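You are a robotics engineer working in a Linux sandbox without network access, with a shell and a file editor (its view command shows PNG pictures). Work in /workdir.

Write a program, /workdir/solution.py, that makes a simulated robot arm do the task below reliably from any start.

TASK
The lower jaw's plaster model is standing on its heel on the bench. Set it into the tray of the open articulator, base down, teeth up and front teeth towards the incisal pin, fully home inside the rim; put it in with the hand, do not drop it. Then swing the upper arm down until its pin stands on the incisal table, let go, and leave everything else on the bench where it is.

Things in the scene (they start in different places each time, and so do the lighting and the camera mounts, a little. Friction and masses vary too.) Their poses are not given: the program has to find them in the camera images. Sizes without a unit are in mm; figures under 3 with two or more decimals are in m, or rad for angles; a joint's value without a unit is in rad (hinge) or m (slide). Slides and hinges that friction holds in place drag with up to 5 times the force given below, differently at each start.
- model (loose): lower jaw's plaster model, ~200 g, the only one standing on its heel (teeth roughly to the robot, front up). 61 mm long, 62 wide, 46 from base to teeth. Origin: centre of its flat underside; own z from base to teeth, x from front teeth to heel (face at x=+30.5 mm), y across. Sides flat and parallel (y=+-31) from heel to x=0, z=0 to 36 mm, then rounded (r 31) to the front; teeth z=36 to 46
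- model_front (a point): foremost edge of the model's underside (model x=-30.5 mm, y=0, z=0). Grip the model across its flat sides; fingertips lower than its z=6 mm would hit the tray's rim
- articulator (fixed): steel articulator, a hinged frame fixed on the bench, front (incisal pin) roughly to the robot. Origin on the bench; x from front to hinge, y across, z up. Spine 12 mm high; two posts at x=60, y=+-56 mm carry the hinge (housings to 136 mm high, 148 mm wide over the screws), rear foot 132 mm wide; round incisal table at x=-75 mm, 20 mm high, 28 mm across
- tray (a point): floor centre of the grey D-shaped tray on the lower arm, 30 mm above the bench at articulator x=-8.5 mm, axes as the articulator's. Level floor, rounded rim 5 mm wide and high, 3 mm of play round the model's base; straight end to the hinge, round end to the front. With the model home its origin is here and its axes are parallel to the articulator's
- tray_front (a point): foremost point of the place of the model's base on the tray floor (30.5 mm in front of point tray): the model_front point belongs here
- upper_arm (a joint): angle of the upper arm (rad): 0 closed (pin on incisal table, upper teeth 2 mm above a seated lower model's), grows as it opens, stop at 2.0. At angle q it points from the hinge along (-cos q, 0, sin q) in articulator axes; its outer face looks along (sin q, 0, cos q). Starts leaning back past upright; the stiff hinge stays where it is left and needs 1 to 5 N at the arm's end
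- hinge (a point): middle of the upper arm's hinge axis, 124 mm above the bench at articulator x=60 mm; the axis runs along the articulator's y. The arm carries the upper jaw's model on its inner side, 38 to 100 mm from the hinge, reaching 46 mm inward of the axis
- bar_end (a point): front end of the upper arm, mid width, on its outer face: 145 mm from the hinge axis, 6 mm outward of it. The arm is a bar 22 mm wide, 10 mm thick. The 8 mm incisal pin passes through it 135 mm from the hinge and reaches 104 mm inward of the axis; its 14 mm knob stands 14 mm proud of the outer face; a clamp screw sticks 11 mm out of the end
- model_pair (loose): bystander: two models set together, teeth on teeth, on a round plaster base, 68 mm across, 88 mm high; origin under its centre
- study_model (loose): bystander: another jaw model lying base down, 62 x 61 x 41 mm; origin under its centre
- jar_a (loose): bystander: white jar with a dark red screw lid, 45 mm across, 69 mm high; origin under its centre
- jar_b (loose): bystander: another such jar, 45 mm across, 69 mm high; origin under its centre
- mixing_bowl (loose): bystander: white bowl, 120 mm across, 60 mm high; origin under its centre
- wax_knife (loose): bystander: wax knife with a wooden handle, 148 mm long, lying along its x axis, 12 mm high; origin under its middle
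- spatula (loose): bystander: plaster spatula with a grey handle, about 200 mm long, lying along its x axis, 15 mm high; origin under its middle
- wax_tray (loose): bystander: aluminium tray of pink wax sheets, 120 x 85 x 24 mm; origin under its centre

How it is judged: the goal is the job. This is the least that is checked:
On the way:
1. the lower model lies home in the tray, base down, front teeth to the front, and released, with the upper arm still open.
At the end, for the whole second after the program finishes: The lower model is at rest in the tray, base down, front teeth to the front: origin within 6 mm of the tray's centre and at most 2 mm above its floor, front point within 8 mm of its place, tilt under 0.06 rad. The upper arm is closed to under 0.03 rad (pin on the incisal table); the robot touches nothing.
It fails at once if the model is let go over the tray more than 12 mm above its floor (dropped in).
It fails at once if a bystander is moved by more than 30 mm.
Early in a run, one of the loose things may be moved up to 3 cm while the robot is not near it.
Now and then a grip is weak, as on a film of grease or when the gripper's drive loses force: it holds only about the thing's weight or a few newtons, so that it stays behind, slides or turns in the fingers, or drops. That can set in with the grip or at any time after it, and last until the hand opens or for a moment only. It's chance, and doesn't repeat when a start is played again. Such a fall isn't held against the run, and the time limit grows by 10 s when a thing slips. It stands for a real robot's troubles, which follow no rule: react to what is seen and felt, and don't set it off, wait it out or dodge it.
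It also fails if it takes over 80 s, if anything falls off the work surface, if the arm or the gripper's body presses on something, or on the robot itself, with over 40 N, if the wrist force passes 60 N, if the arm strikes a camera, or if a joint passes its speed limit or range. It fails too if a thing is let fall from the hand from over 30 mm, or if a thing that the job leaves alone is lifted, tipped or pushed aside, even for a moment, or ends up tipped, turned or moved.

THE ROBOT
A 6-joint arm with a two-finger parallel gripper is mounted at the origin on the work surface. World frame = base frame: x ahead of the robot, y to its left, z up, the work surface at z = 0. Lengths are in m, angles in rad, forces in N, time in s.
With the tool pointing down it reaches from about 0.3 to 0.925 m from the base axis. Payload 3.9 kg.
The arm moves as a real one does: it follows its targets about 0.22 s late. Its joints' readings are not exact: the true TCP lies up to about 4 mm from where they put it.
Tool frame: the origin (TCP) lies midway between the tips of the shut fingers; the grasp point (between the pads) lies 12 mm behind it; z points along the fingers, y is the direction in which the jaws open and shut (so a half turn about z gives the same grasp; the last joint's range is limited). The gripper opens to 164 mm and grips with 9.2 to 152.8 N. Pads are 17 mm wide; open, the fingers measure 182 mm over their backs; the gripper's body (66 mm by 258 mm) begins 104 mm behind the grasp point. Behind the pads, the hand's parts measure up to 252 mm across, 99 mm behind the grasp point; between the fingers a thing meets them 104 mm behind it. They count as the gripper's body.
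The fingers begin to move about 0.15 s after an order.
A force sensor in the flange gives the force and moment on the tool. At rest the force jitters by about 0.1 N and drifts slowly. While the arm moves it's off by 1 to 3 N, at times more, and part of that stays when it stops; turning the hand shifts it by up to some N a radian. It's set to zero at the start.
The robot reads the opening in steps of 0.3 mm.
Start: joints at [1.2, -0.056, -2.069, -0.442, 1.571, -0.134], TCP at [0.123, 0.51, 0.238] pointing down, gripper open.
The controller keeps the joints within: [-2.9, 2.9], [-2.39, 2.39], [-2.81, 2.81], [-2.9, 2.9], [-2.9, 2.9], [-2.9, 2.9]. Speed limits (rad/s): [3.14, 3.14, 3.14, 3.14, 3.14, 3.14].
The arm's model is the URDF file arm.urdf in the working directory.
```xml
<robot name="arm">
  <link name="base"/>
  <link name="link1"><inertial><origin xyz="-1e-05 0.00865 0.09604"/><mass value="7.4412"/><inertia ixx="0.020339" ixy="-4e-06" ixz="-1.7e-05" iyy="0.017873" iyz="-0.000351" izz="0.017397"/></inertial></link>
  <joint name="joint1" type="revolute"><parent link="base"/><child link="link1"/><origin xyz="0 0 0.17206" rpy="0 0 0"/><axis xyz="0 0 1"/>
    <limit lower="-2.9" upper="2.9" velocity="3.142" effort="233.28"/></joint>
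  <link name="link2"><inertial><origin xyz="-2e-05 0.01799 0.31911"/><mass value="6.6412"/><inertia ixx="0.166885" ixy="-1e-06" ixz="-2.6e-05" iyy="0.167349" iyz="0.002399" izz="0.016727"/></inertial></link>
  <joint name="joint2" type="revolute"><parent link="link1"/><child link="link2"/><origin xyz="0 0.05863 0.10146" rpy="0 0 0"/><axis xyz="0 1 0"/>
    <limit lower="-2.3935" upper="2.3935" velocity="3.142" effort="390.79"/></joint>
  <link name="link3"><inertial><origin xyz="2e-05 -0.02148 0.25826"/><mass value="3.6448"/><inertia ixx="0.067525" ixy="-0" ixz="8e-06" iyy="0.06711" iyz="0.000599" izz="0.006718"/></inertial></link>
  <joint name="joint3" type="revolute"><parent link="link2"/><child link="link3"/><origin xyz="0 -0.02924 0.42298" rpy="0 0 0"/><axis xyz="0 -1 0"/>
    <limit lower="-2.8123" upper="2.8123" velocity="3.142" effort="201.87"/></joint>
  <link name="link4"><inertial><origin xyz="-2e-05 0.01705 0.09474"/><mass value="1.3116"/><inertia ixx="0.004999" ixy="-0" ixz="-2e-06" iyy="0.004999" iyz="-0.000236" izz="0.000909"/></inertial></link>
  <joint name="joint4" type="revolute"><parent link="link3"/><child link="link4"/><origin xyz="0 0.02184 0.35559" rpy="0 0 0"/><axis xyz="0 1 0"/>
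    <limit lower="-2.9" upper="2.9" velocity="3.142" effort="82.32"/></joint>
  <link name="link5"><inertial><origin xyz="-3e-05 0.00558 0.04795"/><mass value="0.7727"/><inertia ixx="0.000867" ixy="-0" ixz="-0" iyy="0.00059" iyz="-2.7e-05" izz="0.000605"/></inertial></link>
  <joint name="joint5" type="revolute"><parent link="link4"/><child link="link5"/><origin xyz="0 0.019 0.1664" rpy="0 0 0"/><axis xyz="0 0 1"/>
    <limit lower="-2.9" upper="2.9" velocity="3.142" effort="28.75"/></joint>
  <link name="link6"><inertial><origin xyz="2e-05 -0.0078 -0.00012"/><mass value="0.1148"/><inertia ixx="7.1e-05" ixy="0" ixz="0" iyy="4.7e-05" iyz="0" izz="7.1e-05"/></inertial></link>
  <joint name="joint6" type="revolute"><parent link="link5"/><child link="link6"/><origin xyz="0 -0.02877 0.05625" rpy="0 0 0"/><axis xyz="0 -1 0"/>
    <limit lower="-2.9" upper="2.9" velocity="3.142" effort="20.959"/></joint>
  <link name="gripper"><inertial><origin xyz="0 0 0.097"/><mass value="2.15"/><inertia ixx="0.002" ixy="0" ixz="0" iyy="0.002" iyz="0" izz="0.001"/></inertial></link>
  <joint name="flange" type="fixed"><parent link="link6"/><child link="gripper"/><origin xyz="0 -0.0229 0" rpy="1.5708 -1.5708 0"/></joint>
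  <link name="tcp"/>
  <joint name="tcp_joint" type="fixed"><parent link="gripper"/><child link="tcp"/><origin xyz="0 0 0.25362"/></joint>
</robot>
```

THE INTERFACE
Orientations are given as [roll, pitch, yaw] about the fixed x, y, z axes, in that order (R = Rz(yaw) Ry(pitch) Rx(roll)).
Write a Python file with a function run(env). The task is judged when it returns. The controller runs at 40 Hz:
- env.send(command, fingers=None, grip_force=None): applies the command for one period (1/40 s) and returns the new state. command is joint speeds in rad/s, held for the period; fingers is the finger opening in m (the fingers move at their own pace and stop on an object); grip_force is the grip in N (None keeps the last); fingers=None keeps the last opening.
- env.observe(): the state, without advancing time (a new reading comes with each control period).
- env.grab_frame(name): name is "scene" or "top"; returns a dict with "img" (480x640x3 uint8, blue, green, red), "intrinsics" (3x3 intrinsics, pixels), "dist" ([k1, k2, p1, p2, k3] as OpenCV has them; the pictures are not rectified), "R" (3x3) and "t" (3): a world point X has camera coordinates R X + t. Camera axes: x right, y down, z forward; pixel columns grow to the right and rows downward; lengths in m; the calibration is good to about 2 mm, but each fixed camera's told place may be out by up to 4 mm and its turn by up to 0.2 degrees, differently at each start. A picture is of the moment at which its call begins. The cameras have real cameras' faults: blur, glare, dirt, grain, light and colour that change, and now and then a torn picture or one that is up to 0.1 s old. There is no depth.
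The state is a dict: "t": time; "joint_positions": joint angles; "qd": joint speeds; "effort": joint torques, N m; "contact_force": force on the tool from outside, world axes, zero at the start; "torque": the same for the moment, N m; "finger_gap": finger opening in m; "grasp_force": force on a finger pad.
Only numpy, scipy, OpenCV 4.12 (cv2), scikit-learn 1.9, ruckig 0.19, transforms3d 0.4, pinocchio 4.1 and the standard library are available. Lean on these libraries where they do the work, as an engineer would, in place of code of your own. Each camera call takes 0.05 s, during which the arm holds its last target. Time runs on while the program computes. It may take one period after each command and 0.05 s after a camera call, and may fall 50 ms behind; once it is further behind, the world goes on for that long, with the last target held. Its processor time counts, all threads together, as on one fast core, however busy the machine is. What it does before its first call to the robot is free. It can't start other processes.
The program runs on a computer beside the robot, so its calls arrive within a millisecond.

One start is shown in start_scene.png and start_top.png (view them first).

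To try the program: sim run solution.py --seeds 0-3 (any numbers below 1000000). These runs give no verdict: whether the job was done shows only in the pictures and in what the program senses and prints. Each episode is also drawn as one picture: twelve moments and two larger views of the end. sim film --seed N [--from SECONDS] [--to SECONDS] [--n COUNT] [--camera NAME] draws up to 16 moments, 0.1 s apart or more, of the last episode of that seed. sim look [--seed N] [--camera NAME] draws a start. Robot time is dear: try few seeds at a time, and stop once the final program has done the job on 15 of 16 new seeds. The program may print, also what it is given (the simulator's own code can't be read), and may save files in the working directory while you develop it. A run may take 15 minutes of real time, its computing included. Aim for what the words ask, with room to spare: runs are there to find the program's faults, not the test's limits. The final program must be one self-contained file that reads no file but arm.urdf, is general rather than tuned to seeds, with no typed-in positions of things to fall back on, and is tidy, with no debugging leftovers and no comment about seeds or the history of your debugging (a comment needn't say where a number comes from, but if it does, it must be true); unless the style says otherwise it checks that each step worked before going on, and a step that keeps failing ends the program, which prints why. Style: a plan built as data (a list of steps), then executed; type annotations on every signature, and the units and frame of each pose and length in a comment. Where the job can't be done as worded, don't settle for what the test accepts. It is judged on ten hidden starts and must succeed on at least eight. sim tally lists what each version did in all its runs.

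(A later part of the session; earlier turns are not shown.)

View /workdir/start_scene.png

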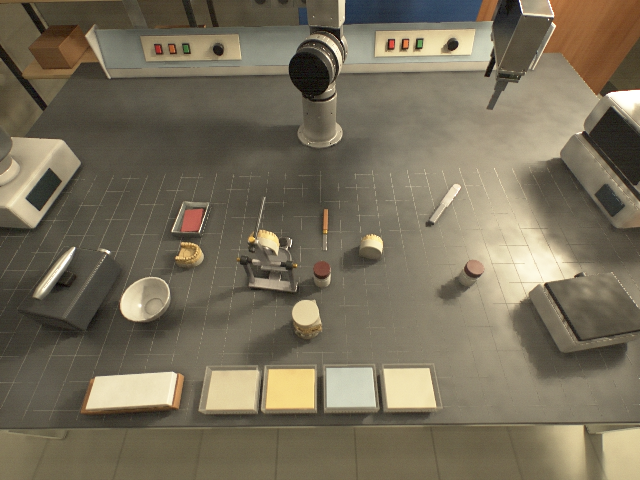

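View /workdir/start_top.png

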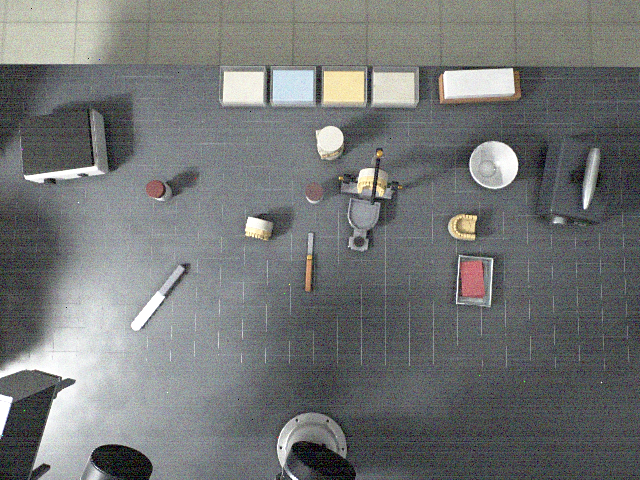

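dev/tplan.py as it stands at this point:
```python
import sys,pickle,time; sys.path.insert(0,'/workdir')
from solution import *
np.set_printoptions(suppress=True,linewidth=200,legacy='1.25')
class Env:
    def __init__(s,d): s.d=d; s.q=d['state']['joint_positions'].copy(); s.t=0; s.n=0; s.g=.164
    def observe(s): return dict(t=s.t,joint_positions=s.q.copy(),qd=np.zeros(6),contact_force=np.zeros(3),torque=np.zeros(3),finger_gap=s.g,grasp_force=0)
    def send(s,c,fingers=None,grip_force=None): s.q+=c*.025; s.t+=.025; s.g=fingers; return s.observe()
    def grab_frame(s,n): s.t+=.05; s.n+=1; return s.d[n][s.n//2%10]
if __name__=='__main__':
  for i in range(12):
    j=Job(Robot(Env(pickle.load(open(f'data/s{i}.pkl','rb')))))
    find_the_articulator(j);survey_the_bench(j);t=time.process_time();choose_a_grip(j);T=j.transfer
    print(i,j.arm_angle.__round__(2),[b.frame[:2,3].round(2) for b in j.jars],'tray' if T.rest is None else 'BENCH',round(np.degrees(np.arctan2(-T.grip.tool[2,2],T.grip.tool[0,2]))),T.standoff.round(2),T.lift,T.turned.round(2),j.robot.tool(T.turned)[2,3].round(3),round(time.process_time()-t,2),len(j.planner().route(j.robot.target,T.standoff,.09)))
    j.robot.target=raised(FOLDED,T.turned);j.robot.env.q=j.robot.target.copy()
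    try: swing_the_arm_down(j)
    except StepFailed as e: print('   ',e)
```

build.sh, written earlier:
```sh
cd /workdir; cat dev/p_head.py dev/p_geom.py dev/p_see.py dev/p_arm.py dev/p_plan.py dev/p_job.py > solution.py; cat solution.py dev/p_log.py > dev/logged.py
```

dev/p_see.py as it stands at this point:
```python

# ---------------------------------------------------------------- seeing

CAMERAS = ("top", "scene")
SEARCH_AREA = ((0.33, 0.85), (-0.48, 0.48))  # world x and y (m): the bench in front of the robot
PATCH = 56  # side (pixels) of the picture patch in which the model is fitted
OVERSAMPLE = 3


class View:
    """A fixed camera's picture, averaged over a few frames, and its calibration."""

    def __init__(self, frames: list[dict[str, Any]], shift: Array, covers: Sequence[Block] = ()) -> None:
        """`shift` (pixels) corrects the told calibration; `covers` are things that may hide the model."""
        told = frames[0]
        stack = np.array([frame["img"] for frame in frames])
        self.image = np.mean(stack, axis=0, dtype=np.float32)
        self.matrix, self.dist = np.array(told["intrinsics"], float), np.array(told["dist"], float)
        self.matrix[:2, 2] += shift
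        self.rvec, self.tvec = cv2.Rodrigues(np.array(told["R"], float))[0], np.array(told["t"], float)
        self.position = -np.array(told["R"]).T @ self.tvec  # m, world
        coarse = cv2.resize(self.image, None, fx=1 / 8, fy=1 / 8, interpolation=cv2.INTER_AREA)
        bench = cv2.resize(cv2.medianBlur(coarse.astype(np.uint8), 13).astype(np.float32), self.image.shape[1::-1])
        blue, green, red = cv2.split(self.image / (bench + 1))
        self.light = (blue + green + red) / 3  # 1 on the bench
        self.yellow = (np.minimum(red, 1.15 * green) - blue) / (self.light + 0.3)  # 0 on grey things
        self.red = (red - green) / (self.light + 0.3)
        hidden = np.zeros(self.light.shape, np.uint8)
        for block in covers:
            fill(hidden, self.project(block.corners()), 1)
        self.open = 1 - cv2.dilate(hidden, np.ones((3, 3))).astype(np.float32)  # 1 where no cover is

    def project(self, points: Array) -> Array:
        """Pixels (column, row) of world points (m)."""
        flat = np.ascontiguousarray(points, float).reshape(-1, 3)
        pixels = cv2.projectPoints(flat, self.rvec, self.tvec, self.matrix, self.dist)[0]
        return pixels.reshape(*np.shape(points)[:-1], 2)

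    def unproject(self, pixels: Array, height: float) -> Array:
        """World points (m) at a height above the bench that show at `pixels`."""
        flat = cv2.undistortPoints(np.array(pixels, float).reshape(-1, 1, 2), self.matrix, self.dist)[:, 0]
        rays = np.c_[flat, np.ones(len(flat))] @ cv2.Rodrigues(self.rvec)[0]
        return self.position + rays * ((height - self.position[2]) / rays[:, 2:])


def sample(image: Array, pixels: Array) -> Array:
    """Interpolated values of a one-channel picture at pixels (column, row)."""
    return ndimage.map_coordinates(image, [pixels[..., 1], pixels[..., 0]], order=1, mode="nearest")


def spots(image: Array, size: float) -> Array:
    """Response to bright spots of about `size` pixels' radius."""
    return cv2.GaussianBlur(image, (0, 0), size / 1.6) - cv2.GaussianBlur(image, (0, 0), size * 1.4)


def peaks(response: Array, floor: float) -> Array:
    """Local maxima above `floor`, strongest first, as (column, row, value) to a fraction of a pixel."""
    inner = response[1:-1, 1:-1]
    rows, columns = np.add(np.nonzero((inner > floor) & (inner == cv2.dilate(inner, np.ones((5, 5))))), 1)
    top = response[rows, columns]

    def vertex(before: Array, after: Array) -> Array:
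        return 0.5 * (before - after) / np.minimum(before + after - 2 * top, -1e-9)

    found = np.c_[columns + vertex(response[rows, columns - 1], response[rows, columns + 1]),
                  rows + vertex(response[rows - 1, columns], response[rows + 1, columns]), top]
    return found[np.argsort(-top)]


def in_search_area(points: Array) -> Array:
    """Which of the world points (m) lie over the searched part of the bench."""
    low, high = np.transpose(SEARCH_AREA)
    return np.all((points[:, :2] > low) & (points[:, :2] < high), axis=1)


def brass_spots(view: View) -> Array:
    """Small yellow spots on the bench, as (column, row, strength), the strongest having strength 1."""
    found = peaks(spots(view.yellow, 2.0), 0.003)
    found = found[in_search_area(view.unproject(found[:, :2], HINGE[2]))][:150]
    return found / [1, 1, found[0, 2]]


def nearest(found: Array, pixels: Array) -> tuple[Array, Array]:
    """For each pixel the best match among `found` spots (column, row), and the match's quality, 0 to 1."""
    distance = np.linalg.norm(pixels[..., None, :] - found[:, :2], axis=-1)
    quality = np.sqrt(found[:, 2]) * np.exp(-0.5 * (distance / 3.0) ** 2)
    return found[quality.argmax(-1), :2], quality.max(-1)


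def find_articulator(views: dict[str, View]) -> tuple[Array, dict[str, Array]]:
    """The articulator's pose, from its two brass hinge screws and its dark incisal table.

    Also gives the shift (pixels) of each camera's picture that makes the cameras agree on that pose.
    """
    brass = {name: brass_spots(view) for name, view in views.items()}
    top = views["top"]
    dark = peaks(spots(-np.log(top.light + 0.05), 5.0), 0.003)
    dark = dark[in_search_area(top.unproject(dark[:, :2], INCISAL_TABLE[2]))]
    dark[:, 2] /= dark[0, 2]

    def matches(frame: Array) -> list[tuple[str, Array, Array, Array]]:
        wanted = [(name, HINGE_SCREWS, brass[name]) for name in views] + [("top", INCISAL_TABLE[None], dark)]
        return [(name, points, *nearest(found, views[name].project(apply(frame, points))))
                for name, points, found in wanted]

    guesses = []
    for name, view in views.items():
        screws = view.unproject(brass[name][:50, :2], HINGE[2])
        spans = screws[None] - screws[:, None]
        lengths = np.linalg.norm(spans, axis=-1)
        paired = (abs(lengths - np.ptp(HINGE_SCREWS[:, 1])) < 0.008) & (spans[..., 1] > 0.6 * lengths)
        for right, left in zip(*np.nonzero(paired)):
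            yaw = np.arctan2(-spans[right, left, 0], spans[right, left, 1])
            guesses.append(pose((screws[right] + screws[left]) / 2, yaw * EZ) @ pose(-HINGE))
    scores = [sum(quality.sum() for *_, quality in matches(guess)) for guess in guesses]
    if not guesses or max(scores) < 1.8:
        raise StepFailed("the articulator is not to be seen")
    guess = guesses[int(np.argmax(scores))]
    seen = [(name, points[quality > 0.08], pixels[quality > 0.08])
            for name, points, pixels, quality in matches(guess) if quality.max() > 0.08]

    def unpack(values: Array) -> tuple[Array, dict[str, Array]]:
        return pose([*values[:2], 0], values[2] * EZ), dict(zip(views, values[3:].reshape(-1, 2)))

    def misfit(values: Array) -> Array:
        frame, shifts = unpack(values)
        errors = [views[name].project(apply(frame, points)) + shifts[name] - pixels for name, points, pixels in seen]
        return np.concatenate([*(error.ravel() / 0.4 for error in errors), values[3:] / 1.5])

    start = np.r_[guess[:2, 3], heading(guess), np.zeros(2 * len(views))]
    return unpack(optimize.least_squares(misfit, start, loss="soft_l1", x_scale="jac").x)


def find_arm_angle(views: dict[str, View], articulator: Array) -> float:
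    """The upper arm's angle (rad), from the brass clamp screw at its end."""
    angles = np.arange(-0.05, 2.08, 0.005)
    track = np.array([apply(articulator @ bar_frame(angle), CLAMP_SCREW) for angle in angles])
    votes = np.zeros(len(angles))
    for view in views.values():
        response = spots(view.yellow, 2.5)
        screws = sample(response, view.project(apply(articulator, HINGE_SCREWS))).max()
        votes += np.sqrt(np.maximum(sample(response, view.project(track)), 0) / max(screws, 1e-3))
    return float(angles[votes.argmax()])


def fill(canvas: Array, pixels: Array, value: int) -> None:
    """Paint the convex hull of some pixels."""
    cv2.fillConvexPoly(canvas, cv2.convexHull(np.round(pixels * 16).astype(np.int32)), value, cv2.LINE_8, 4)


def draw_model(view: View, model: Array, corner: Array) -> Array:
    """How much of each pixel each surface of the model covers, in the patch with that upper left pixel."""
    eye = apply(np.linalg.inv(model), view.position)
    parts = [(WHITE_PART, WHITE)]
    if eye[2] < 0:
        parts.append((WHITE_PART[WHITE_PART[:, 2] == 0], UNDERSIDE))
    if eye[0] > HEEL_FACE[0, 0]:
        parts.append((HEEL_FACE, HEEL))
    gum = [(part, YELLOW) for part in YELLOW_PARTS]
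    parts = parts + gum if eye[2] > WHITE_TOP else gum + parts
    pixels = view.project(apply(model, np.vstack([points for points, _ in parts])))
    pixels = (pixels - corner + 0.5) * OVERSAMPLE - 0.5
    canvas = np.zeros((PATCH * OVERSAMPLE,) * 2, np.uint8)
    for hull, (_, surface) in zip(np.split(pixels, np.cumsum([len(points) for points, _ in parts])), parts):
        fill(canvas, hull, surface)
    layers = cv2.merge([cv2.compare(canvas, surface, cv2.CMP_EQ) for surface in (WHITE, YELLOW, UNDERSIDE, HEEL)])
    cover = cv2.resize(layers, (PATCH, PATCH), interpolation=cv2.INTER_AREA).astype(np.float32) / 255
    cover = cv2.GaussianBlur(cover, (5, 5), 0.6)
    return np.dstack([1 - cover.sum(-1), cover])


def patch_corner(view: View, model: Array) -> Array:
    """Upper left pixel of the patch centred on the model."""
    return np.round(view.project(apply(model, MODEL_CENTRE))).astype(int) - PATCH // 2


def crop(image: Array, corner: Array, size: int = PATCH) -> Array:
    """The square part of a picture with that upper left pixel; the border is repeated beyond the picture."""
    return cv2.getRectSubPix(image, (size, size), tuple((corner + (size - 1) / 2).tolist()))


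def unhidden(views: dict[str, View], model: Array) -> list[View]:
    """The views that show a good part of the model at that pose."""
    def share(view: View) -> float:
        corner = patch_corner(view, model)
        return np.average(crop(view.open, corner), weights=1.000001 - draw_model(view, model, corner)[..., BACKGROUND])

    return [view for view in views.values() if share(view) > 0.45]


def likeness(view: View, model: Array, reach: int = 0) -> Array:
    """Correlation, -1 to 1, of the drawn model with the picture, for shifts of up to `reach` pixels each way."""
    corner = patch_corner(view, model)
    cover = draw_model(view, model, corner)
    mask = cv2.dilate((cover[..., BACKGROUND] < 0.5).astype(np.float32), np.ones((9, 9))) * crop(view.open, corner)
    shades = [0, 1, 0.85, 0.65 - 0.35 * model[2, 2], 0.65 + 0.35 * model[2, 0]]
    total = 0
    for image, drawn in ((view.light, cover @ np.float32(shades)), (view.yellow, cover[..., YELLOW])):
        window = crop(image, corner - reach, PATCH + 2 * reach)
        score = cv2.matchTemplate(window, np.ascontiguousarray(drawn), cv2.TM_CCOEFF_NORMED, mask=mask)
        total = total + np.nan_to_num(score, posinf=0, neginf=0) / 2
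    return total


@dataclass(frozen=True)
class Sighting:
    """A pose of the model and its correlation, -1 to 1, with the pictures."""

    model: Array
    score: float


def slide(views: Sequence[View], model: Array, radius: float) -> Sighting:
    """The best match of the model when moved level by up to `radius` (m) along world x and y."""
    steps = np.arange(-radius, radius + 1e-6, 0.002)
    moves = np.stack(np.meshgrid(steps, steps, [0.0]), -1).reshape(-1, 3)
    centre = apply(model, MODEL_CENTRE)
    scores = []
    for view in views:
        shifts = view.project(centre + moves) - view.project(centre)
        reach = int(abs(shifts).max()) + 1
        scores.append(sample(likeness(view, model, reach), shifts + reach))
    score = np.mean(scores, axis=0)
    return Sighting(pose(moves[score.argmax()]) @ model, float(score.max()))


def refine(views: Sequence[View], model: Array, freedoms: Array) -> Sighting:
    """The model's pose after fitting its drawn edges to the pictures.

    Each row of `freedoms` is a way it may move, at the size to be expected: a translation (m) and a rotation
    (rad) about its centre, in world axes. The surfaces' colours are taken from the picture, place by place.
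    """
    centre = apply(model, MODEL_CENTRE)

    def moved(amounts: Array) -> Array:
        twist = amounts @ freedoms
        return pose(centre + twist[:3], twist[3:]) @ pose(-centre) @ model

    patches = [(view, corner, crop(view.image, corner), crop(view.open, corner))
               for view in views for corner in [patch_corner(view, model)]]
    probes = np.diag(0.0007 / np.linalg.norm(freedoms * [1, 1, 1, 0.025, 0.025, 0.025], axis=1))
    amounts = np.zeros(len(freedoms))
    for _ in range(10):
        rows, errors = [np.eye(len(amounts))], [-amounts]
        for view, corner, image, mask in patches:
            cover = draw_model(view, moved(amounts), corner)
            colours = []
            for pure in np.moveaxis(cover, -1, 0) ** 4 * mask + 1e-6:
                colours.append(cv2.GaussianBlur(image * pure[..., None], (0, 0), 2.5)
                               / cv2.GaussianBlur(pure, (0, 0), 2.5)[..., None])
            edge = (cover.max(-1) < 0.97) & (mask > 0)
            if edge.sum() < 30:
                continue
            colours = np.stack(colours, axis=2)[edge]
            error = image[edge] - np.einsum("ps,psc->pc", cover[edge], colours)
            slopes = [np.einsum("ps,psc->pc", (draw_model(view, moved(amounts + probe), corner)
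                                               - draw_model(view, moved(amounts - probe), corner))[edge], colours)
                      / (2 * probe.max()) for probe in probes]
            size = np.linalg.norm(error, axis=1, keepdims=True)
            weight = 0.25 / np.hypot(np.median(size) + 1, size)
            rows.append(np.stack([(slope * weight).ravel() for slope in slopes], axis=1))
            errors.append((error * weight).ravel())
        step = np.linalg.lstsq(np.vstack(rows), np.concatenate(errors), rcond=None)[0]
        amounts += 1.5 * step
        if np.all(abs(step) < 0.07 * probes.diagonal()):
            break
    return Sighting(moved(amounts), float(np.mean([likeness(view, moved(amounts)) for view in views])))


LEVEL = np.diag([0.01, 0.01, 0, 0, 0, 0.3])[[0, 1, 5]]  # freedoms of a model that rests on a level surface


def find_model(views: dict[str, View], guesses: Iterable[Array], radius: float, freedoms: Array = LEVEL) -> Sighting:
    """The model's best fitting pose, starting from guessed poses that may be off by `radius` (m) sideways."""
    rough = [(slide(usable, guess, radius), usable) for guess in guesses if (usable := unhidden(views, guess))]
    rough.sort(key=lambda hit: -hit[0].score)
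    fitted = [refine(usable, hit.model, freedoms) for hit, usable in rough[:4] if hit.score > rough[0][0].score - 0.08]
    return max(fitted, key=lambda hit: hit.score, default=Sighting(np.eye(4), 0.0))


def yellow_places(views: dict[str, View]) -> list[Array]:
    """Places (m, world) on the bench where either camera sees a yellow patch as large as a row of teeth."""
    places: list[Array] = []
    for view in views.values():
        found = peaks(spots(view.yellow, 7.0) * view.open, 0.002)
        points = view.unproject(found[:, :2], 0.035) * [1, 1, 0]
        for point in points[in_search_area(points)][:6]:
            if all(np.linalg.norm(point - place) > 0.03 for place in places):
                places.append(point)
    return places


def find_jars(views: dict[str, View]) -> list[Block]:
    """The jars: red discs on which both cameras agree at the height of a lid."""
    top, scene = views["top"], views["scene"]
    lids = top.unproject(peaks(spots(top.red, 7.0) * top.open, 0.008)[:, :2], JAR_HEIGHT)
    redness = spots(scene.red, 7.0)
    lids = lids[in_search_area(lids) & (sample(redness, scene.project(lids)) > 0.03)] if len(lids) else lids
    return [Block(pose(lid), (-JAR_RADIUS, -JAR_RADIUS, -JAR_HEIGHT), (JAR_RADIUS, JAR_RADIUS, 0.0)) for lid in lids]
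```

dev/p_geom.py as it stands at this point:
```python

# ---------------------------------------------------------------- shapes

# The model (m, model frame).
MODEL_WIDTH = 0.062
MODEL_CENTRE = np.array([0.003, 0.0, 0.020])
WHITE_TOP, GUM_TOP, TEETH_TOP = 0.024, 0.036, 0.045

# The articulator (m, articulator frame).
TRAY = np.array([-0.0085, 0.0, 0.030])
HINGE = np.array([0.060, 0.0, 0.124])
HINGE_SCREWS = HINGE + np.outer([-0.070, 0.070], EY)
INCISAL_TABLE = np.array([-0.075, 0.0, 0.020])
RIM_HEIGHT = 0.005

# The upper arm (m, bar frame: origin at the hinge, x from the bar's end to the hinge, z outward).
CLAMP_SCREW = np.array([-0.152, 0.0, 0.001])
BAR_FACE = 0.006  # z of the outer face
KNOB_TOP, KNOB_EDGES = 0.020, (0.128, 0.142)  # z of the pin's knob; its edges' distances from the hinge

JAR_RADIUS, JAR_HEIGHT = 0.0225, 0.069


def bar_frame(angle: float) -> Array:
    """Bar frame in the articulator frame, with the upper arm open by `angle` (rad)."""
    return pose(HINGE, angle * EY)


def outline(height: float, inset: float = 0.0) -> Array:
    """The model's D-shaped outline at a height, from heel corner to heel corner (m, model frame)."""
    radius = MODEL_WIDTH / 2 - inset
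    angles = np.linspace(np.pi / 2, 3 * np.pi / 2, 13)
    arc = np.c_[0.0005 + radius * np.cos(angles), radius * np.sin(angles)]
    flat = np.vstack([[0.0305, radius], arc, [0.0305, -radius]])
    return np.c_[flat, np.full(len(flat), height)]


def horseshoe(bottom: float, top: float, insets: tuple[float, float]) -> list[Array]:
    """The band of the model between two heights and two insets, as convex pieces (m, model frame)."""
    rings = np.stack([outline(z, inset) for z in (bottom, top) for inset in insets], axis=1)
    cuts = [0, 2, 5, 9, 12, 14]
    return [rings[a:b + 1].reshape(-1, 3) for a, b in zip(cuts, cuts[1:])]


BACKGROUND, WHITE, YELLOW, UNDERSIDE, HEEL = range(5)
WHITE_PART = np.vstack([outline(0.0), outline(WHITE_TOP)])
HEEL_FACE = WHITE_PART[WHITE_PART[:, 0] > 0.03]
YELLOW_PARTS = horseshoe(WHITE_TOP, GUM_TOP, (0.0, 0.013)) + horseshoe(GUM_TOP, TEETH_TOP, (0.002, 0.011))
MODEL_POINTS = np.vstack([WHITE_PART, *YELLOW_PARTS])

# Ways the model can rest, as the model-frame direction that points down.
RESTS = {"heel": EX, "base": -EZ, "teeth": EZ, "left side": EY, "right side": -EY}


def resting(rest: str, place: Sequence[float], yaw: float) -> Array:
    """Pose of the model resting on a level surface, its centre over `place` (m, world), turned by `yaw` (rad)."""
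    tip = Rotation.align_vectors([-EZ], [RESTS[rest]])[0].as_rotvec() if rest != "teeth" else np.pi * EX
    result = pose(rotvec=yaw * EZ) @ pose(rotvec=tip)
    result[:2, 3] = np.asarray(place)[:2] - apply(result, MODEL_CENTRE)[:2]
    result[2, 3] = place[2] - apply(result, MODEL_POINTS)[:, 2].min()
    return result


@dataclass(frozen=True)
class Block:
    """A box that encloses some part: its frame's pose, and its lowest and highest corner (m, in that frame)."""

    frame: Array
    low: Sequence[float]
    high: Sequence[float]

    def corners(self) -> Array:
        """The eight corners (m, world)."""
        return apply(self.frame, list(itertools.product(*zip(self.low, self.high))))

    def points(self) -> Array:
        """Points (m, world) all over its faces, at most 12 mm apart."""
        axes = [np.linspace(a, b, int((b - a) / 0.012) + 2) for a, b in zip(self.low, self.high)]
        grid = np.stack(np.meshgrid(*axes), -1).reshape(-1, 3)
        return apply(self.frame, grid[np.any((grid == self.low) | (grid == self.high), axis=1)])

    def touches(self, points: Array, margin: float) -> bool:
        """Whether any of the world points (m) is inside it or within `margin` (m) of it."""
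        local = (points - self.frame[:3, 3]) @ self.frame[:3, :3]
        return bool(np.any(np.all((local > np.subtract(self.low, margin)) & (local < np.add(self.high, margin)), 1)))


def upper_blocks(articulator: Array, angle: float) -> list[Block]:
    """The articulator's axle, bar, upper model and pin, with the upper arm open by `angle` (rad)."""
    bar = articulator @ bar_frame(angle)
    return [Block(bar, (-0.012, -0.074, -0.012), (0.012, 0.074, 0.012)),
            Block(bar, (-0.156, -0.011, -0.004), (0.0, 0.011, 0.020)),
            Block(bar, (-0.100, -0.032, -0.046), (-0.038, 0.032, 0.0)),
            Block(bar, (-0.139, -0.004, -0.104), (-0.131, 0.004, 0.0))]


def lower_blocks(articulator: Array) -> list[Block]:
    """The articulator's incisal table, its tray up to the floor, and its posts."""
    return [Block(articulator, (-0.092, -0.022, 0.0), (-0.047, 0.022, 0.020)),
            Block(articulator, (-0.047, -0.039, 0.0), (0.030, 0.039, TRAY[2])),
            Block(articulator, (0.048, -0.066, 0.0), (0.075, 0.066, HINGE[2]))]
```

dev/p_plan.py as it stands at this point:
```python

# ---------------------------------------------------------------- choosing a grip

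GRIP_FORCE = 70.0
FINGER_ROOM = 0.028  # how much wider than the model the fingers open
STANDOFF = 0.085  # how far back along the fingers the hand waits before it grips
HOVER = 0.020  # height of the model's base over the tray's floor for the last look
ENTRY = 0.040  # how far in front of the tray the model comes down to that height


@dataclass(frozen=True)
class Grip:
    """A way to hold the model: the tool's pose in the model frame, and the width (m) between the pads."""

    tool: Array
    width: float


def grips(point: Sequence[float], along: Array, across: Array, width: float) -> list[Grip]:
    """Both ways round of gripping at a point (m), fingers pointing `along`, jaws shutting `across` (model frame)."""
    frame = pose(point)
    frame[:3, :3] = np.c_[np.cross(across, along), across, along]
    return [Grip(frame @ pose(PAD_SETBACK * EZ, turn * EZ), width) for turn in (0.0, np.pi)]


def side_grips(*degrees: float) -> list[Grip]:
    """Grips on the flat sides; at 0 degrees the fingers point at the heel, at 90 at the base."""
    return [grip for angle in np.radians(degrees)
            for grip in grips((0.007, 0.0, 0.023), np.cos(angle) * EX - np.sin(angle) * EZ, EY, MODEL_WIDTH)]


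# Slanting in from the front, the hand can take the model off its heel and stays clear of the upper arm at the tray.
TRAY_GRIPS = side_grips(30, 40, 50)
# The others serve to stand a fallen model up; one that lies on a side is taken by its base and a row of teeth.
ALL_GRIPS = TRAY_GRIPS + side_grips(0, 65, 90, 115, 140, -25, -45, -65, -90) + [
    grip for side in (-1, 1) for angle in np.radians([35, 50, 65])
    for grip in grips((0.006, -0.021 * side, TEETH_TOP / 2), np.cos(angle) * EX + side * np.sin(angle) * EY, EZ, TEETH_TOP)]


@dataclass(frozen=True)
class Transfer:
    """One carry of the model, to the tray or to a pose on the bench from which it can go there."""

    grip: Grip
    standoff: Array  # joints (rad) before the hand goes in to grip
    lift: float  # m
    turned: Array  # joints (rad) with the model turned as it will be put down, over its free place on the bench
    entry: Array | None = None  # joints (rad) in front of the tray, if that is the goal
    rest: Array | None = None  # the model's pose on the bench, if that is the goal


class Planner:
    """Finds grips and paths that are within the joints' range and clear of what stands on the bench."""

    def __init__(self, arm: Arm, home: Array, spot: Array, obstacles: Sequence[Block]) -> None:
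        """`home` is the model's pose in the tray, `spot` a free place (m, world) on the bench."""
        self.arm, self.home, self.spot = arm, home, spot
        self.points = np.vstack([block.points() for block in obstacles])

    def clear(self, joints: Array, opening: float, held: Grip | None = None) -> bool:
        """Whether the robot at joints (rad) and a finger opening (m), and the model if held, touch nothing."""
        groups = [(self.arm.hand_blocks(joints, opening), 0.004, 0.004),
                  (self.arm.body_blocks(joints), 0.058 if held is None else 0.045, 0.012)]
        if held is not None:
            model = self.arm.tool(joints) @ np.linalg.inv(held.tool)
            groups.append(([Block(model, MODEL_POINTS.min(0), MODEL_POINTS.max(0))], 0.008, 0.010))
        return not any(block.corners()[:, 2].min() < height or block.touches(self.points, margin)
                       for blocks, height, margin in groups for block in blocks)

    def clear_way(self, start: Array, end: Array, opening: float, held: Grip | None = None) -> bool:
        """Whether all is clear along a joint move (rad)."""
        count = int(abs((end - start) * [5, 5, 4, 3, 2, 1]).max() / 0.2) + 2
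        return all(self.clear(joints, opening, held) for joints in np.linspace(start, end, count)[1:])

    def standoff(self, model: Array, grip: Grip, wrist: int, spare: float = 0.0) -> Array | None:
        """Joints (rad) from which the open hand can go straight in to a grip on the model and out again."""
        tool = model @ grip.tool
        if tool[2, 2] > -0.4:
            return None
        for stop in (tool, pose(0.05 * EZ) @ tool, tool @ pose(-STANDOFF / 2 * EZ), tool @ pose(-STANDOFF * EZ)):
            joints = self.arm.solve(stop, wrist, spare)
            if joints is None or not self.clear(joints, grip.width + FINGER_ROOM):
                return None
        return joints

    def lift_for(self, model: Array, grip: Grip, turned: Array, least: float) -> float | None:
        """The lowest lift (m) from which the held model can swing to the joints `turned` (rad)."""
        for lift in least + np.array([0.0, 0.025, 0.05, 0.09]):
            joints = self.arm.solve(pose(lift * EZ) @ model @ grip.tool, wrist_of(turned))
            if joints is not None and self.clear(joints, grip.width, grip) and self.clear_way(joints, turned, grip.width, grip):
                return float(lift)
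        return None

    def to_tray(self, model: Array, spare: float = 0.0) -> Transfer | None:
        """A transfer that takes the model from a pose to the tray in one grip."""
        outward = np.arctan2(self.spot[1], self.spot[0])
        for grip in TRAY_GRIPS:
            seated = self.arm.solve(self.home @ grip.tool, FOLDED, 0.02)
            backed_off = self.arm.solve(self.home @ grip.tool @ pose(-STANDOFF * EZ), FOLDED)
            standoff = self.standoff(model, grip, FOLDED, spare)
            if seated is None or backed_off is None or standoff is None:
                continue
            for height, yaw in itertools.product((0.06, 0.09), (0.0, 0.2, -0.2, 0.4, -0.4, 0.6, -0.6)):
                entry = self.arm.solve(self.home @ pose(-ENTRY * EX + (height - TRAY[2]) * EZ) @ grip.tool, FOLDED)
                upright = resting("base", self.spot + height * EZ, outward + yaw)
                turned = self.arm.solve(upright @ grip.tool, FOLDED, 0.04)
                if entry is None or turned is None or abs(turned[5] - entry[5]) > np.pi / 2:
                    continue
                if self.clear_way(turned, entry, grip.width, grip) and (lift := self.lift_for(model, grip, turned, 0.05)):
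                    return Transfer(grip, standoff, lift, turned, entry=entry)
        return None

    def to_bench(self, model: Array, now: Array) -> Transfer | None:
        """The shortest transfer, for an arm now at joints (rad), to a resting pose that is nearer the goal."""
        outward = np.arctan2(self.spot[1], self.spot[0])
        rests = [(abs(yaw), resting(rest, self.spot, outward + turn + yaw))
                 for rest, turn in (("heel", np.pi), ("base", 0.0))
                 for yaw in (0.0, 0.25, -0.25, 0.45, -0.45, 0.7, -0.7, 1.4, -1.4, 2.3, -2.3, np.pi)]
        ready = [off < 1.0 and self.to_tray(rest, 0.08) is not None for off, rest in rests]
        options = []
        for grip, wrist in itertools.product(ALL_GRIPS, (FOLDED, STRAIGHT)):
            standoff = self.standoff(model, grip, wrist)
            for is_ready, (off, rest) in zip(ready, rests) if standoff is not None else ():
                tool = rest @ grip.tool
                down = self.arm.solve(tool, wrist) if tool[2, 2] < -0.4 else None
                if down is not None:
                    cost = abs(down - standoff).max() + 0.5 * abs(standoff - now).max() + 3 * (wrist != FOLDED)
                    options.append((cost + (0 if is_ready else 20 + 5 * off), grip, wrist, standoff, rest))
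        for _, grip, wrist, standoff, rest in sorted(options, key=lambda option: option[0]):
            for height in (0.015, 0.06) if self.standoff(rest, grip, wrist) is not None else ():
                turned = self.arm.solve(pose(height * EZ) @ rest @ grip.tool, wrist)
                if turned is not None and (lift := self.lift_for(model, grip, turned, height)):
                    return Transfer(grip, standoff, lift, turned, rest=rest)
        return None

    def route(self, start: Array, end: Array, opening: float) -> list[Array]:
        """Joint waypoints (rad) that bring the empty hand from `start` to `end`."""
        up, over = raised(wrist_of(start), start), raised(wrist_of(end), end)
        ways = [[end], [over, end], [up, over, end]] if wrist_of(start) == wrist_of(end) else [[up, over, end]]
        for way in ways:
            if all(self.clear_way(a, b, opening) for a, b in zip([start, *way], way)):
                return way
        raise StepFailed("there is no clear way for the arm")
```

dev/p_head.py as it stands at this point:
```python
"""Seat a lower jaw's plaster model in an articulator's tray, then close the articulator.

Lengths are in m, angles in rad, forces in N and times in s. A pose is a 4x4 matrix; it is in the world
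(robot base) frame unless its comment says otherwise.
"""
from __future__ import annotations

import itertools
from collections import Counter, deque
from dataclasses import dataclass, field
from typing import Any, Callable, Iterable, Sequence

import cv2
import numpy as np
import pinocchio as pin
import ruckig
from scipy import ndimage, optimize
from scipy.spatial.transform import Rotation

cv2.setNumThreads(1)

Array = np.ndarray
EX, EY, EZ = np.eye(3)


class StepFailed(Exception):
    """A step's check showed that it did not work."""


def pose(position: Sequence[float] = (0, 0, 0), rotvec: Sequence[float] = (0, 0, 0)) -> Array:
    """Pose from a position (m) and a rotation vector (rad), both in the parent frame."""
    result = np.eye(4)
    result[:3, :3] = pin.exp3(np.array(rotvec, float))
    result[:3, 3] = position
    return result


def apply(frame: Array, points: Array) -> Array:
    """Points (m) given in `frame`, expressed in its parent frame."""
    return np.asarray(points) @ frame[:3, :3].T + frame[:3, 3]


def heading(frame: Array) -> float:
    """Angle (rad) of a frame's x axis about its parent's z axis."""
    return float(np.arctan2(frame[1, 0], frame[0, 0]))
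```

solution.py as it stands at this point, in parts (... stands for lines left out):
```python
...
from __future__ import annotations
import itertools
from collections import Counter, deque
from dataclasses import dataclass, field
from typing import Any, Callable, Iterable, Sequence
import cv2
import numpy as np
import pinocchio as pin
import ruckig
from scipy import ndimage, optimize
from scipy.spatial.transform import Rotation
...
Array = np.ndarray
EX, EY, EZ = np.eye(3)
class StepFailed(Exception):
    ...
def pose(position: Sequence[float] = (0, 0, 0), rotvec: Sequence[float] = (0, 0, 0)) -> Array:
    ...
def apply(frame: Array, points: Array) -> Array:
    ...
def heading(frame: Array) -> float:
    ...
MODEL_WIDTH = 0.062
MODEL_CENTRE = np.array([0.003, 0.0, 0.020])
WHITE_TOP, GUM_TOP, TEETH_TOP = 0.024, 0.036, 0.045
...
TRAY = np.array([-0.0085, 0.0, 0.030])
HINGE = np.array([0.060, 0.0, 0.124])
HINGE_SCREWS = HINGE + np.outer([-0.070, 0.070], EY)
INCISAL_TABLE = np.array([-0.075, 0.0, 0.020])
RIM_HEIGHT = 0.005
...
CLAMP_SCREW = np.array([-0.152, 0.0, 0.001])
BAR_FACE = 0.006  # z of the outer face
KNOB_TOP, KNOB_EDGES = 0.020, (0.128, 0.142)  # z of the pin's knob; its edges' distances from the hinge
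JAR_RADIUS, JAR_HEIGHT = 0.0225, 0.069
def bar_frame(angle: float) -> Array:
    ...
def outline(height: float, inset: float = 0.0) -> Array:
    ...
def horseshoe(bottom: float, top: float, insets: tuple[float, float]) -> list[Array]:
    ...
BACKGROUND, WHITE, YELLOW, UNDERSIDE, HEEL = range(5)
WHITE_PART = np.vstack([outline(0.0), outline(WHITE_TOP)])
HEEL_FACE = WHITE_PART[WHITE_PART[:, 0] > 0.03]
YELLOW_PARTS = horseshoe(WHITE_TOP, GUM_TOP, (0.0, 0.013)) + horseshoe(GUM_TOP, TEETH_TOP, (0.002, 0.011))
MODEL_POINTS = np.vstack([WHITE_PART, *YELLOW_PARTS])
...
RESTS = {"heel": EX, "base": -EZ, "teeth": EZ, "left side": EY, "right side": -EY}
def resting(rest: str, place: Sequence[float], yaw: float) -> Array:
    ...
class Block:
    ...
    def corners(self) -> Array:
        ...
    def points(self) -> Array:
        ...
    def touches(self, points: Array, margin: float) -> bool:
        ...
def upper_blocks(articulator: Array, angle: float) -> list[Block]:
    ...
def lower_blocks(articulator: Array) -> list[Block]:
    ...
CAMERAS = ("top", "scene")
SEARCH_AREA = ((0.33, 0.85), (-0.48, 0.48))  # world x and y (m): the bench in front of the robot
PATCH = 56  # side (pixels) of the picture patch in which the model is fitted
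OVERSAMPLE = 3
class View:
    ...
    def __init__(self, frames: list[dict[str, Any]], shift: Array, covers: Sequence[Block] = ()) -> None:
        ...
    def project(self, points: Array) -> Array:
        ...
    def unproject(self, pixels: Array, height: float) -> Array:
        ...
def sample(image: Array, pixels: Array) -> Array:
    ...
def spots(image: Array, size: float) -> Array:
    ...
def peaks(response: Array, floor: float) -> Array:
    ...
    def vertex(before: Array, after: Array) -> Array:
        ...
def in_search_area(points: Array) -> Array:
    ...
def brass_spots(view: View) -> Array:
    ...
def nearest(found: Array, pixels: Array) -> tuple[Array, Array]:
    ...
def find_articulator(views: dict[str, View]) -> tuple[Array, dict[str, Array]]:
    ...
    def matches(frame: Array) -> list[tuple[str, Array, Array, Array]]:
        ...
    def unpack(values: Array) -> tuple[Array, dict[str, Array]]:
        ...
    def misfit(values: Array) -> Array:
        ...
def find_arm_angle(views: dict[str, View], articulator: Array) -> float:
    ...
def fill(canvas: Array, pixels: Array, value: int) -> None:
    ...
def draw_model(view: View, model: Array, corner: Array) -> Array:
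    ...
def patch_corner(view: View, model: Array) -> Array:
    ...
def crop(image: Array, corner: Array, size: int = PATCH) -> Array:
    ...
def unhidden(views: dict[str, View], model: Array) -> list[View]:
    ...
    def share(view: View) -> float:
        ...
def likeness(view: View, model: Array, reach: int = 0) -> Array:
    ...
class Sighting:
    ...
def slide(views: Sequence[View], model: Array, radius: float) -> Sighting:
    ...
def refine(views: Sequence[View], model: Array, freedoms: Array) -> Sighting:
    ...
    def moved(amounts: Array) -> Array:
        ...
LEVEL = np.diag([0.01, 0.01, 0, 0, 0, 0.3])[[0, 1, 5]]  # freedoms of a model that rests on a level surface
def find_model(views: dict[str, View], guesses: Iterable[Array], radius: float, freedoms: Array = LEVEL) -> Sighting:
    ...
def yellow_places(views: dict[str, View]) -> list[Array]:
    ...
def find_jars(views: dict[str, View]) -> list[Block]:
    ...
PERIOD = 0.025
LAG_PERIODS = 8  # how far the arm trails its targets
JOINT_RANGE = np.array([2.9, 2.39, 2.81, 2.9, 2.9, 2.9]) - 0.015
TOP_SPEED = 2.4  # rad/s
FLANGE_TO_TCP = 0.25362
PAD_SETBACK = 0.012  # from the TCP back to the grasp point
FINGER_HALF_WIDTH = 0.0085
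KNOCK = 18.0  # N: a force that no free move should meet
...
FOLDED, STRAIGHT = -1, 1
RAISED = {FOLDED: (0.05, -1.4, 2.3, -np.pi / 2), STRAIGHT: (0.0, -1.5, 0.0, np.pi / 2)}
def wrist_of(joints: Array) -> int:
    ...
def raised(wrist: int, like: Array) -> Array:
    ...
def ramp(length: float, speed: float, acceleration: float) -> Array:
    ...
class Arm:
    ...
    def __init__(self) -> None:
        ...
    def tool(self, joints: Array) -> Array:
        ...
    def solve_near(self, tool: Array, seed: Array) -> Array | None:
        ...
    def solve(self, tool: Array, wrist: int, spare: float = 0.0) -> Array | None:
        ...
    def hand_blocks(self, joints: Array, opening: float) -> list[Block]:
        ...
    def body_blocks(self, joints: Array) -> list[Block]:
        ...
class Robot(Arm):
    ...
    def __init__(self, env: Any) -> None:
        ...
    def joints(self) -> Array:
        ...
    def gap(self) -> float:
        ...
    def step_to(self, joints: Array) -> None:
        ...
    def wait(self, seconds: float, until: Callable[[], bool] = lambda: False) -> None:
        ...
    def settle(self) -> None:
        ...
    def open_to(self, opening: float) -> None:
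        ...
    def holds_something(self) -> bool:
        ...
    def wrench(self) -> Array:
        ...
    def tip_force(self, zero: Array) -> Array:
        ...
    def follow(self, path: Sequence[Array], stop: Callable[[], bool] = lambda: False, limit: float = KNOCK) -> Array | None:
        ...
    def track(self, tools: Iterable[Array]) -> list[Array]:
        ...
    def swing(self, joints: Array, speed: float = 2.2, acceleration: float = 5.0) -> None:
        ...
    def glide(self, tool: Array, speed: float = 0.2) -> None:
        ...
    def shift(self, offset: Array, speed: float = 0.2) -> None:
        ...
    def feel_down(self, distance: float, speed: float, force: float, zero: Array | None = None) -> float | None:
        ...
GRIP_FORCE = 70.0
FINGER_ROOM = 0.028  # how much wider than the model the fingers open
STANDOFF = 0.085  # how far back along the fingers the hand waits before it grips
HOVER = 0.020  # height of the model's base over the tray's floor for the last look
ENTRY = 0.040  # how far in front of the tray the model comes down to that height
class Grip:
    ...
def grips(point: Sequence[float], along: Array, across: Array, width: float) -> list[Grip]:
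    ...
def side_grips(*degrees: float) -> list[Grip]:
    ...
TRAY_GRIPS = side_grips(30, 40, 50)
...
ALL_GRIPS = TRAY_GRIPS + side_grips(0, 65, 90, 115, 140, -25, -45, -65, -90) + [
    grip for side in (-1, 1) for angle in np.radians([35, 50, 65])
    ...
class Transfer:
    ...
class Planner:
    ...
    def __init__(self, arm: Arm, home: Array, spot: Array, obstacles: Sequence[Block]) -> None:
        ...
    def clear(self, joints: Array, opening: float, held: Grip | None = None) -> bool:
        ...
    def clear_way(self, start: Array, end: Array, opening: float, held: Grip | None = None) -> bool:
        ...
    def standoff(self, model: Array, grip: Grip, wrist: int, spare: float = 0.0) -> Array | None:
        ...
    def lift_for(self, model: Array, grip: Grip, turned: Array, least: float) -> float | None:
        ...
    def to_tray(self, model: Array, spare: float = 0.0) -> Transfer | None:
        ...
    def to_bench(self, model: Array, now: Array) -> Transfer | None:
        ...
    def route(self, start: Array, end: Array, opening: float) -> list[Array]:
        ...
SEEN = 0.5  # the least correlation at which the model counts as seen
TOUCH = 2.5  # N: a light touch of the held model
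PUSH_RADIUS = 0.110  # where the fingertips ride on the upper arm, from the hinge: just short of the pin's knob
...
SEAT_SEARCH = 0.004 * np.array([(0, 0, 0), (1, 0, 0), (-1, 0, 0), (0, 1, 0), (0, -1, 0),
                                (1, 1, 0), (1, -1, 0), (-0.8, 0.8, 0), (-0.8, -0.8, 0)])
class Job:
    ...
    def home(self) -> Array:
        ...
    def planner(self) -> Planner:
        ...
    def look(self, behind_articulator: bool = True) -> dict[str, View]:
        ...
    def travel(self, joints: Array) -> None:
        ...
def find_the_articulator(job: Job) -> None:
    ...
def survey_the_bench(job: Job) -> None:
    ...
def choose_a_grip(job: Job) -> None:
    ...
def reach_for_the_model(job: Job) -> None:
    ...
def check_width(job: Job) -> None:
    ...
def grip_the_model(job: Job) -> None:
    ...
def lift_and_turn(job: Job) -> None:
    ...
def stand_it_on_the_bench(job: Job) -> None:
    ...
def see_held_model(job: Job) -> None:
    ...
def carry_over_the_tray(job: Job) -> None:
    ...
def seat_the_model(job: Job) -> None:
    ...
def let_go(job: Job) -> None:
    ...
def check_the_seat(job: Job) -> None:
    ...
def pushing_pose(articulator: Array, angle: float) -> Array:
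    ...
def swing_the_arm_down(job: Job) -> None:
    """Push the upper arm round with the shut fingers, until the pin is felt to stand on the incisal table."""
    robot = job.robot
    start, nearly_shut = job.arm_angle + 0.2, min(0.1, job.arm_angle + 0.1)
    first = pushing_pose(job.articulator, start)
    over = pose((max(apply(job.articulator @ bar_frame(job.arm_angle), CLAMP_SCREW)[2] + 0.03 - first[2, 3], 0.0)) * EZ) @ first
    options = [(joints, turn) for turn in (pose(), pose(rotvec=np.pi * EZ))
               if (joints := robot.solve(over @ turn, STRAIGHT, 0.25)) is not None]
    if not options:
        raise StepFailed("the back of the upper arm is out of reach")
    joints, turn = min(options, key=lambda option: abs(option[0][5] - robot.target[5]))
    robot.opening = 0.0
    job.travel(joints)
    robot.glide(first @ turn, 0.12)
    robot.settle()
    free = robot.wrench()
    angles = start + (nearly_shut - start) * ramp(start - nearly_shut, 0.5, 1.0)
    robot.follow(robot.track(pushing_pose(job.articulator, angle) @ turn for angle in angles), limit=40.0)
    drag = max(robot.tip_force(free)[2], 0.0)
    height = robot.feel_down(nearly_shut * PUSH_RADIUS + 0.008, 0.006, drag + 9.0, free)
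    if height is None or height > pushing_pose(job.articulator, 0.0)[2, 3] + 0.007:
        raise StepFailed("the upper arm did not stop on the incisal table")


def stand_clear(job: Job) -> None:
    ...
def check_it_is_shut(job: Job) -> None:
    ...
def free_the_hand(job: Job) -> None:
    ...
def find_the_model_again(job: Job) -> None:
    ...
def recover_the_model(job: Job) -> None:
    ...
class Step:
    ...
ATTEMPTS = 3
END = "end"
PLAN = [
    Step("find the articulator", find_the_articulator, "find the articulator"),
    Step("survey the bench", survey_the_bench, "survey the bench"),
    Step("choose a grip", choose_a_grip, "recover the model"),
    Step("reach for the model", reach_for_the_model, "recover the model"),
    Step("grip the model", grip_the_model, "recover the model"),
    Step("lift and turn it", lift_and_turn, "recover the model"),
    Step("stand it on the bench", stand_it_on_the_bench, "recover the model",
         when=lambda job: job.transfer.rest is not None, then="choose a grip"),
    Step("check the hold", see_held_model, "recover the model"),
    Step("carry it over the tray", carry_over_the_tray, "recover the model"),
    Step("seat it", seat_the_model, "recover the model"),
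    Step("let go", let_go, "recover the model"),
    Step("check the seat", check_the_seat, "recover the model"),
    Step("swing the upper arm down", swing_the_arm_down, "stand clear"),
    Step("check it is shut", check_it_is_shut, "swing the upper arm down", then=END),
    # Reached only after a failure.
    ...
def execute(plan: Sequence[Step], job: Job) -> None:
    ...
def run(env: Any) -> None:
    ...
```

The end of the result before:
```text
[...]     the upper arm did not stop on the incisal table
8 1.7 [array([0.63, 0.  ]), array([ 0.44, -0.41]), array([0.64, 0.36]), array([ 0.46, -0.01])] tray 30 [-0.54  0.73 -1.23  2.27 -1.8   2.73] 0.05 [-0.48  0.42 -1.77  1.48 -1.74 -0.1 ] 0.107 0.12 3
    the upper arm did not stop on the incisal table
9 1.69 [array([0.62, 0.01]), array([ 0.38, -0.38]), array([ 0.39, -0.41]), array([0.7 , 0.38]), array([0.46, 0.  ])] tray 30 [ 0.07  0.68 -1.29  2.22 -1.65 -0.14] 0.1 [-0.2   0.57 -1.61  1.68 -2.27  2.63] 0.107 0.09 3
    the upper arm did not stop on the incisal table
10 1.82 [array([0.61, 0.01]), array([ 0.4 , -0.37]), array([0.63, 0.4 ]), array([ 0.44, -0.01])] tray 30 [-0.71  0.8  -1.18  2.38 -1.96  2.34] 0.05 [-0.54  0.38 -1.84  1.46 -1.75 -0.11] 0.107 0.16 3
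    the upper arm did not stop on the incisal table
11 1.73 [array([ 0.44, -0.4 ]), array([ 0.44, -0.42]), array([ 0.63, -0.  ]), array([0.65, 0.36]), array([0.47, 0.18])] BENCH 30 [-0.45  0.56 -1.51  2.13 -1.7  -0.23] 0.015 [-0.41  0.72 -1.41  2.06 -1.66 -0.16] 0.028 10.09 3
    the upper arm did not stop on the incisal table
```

```bash
cd /workdir; python3 - <<'E'
s=open('dev/p_see.py').read()
s=s.replace("self.red = (red - green) / (self.light + 0.3)","self.red = (red - green - abs(green - blue)) / (self.light + 0.3)  # above 0 only on red things")
a=s.index('    top, scene = views["top"], views["scene"]');b=s.index("    return [Block(pose(lid)")
s=s[:a]+'''    top, scene = views["top"], views["scene"]
    from_top, from_scene = (spots(np.maximum(view.red, 0), 7.0) for view in (top, scene))
    lids = top.unproject(peaks(from_top, 0.15 * from_top.max())[:, :2], JAR_HEIGHT)
    lids = lids[in_search_area(lids) & (sample(from_scene, scene.project(lids)) > 0.04)]
'''+s[b:]
open('dev/p_see.py','w').write(s)

s=open('dev/p_geom.py').read()
s=s.replace('''        return apply(self.frame, list(itertools.product(*zip(self.low, self.high))))''','''        return apply(self.frame, np.where(CORNERS, self.high, self.low))''')
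a=s.index("    def touches(");b=s.index("def upper_blocks")
s=s[:a]+'''    def touches(self, points: Array, margin: float) -> bool:
        """Whether any of the world points (m, one to a column) is inside it or within `margin` (m) of it."""
        middle, half = apply(self.frame, np.add(self.high, self.low) / 2), np.subtract(self.high, self.low) / 2
        inside = abs(self.frame[:3, :3].T @ (points - middle[:, None])) < half[:, None] + margin
        return bool(inside.all(axis=0).any())


'''+s[b:]
s=s.replace("@dataclass(frozen=True)\nclass Block","\nCORNERS = np.array(list(itertools.product((False, True), repeat=3)))\n\n\n@dataclass(frozen=True)\nclass Block")
open('dev/p_geom.py','w').write(s)

s=open('dev/p_plan.py').read()
s=s.replace("self.points = np.vstack([block.points() for block in obstacles])","self.points = np.vstack([block.points() for block in obstacles]).T.copy()\n        self.outward = float(np.arctan2(spot[1], spot[0]))  # rad: the direction from the robot's base to the spot")
a=s.index("    def to_tray(");b=s.index("        options = []")
s=s[:a]+'''    @cached_property
    def tray_grips(self) -> list[Grip]:
        """The grips with which the joints' range lets the hand seat the model and draw back."""
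        return [grip for grip in TRAY_GRIPS
                if all(self.arm.solve(self.home @ grip.tool @ pose(-back * EZ), FOLDED, 0.02) is not None
                       for back in (0.0, STANDOFF))]

    def to_tray(self, model: Array) -> Transfer | None:
        """A transfer that takes the model from a pose to the tray in one grip."""
        for grip in self.tray_grips:
            standoff = self.standoff(model, grip, FOLDED)
            if standoff is None:
                continue
            for height, yaw in itertools.product((0.06, 0.085), (0.0, 0.2, -0.2, 0.4, -0.4, 0.6, -0.6)):
                entry = self.arm.solve(self.home @ pose(-ENTRY * EX + (height - TRAY[2]) * EZ) @ grip.tool, FOLDED)
                upright = resting("base", self.spot + height * EZ, self.outward + yaw)
                turned = self.arm.solve(upright @ grip.tool, FOLDED, 0.04)
                if entry is None or turned is None or abs(turned[5] - entry[5]) > np.pi / 2:
                    continue
                if self.clear_way(turned, entry, grip.width, grip) and (lift := self.lift_for(model, grip, turned, 0.05)):
                    return Transfer(grip, standoff, lift, turned, entry=entry)
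        return None

    def to_bench(self, model: Array, now: Array) -> Transfer | None:
        """The shortest transfer, for an arm now at joints (rad), to a resting pose that is nearer the goal."""
        rests = [(abs(yaw), resting(rest, self.spot, self.outward + turn + yaw))
                 for rest, turn in (("heel", np.pi), ("base", 0.0))
                 for yaw in (0.0, 0.25, -0.25, 0.45, -0.45, 0.7, -0.7, 1.4, -1.4, 2.3, -2.3, np.pi)]
        ready = [off < 1.0 and any(self.standoff(rest, grip, FOLDED, 0.08) is not None for grip in self.tray_grips)
                 for off, rest in rests]
'''+s[b:]
open('dev/p_plan.py','w').write(s)
E
sed -i 's/^from typing/from functools import cached_property\nfrom typing/' dev/p_head.py; sh dev/build.sh; OMP_NUM_THREADS=1 python3 dev/tplan.py | grep -v "did not stop"
```

```text
0 1.81 [array([ 0.44, -0.4 ]), array([ 0.44, -0.39]), array([ 0.62, -0.  ]), array([0.67, 0.38])] BENCH 30 [-0.54  0.73 -1.25  2.29 -1.87  2.58] 0.015 [-0.46  0.86 -1.17  2.22 -1.81  2.71] 0.028 1.23 3
1 1.6 [array([ 0.41, -0.4 ]), array([0.65, 0.4 ]), array([ 0.61, -0.  ])] BENCH 50 [ 0.47  0.5  -1.73  1.68 -1.19 -2.79] 0.015 [ 0.42  0.68 -1.55  1.69 -1.18 -2.79] 0.031 1.03 3
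2 1.74 [array([ 0.44, -0.39]), array([ 0.62, -0.01]), array([0.69, 0.39])] BENCH 30 [-0.42  0.64 -1.38  2.18 -1.66 -0.16] 0.015 [-0.4   0.79 -1.27  2.13 -1.65 -0.14] 0.028 0.41 3
3 1.63 [array([ 0.43, -0.4 ]), array([ 0.63, -0.01]), array([0.63, 0.36])] tray 30 [ 0.29  0.64 -1.39  2.2  -1.34 -2.73] 0.07500000000000001 [ 0.02  0.35 -1.99  1.33 -1.78 -0.12] 0.077 0.05 3
4 1.72 [array([ 0.41, -0.39]), array([0.61, 0.  ]), array([0.66, 0.35])] tray 30 [-0.53  0.66 -1.34  2.21 -1.75  2.83] 0.05 [-0.35  0.4  -1.82  1.45 -1.45  0.07] 0.102 0.1 3
5 1.82 [array([ 0.38, -0.37]), array([ 0.63, -0.01]), array([0.69, 0.34])] tray 30 [ 0.37  0.81 -1.09  2.35 -1.31 -2.67] 0.05 [ 0.12  0.43 -1.77  1.47 -1.74 -0.1 ] 0.102 0.12 3
6 1.62 [array([ 0.44, -0.39]), array([ 0.63, -0.  ])] tray 30 [-0.49  0.72 -1.24  2.26 -1.77  2.79] 0.05 [-0.45  0.43 -1.77  1.47 -1.74 -0.1 ] 0.102 0.07 3
7 1.7 [array([0.63, 0.01]), array([ 0.44, -0.4 ]), array([0.66, 0.34])] BENCH 50 [ 0.26  0.41 -1.84  1.59 -1.5   0.06] 0.015 [ 0.4   0.68 -1.54  1.69 -1.18  0.36] 0.031 0.32 3
8 1.7 [array([0.63, 0.  ]), array([ 0.44, -0.41]), array([0.64, 0.36])] tray 30 [-0.54  0.73 -1.23  2.27 -1.8   2.73] 0.05 [-0.48  0.43 -1.78  1.47 -1.74 -0.1 ] 0.102 0.07 3
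9 1.69 [array([0.62, 0.01]), array([ 0.39, -0.41]), array([ 0.38, -0.38]), array([0.7 , 0.39])] tray 30 [ 0.07  0.68 -1.29  2.22 -1.65 -0.14] 0.05 [-0.2   0.58 -1.61  1.67 -2.27  2.63] 0.102 0.07 3
10 1.82 [array([0.61, 0.01]), array([ 0.4 , -0.37]), array([0.63, 0.4 ])] tray 30 [-0.71  0.8  -1.18  2.38 -1.96  2.34] 0.05 [-0.39  0.4  -1.82  1.45 -1.45  0.07] 0.102 0.12 3
11 1.73 [array([ 0.44, -0.42]), array([ 0.44, -0.4 ]), array([0.63, 0.  ]), array([0.65, 0.36])] BENCH 30 [-0.45  0.56 -1.51  2.13 -1.7  -0.23] 0.015 [-0.41  0.72 -1.41  2.06 -1.66 -0.16] 0.028 0.4 3
```

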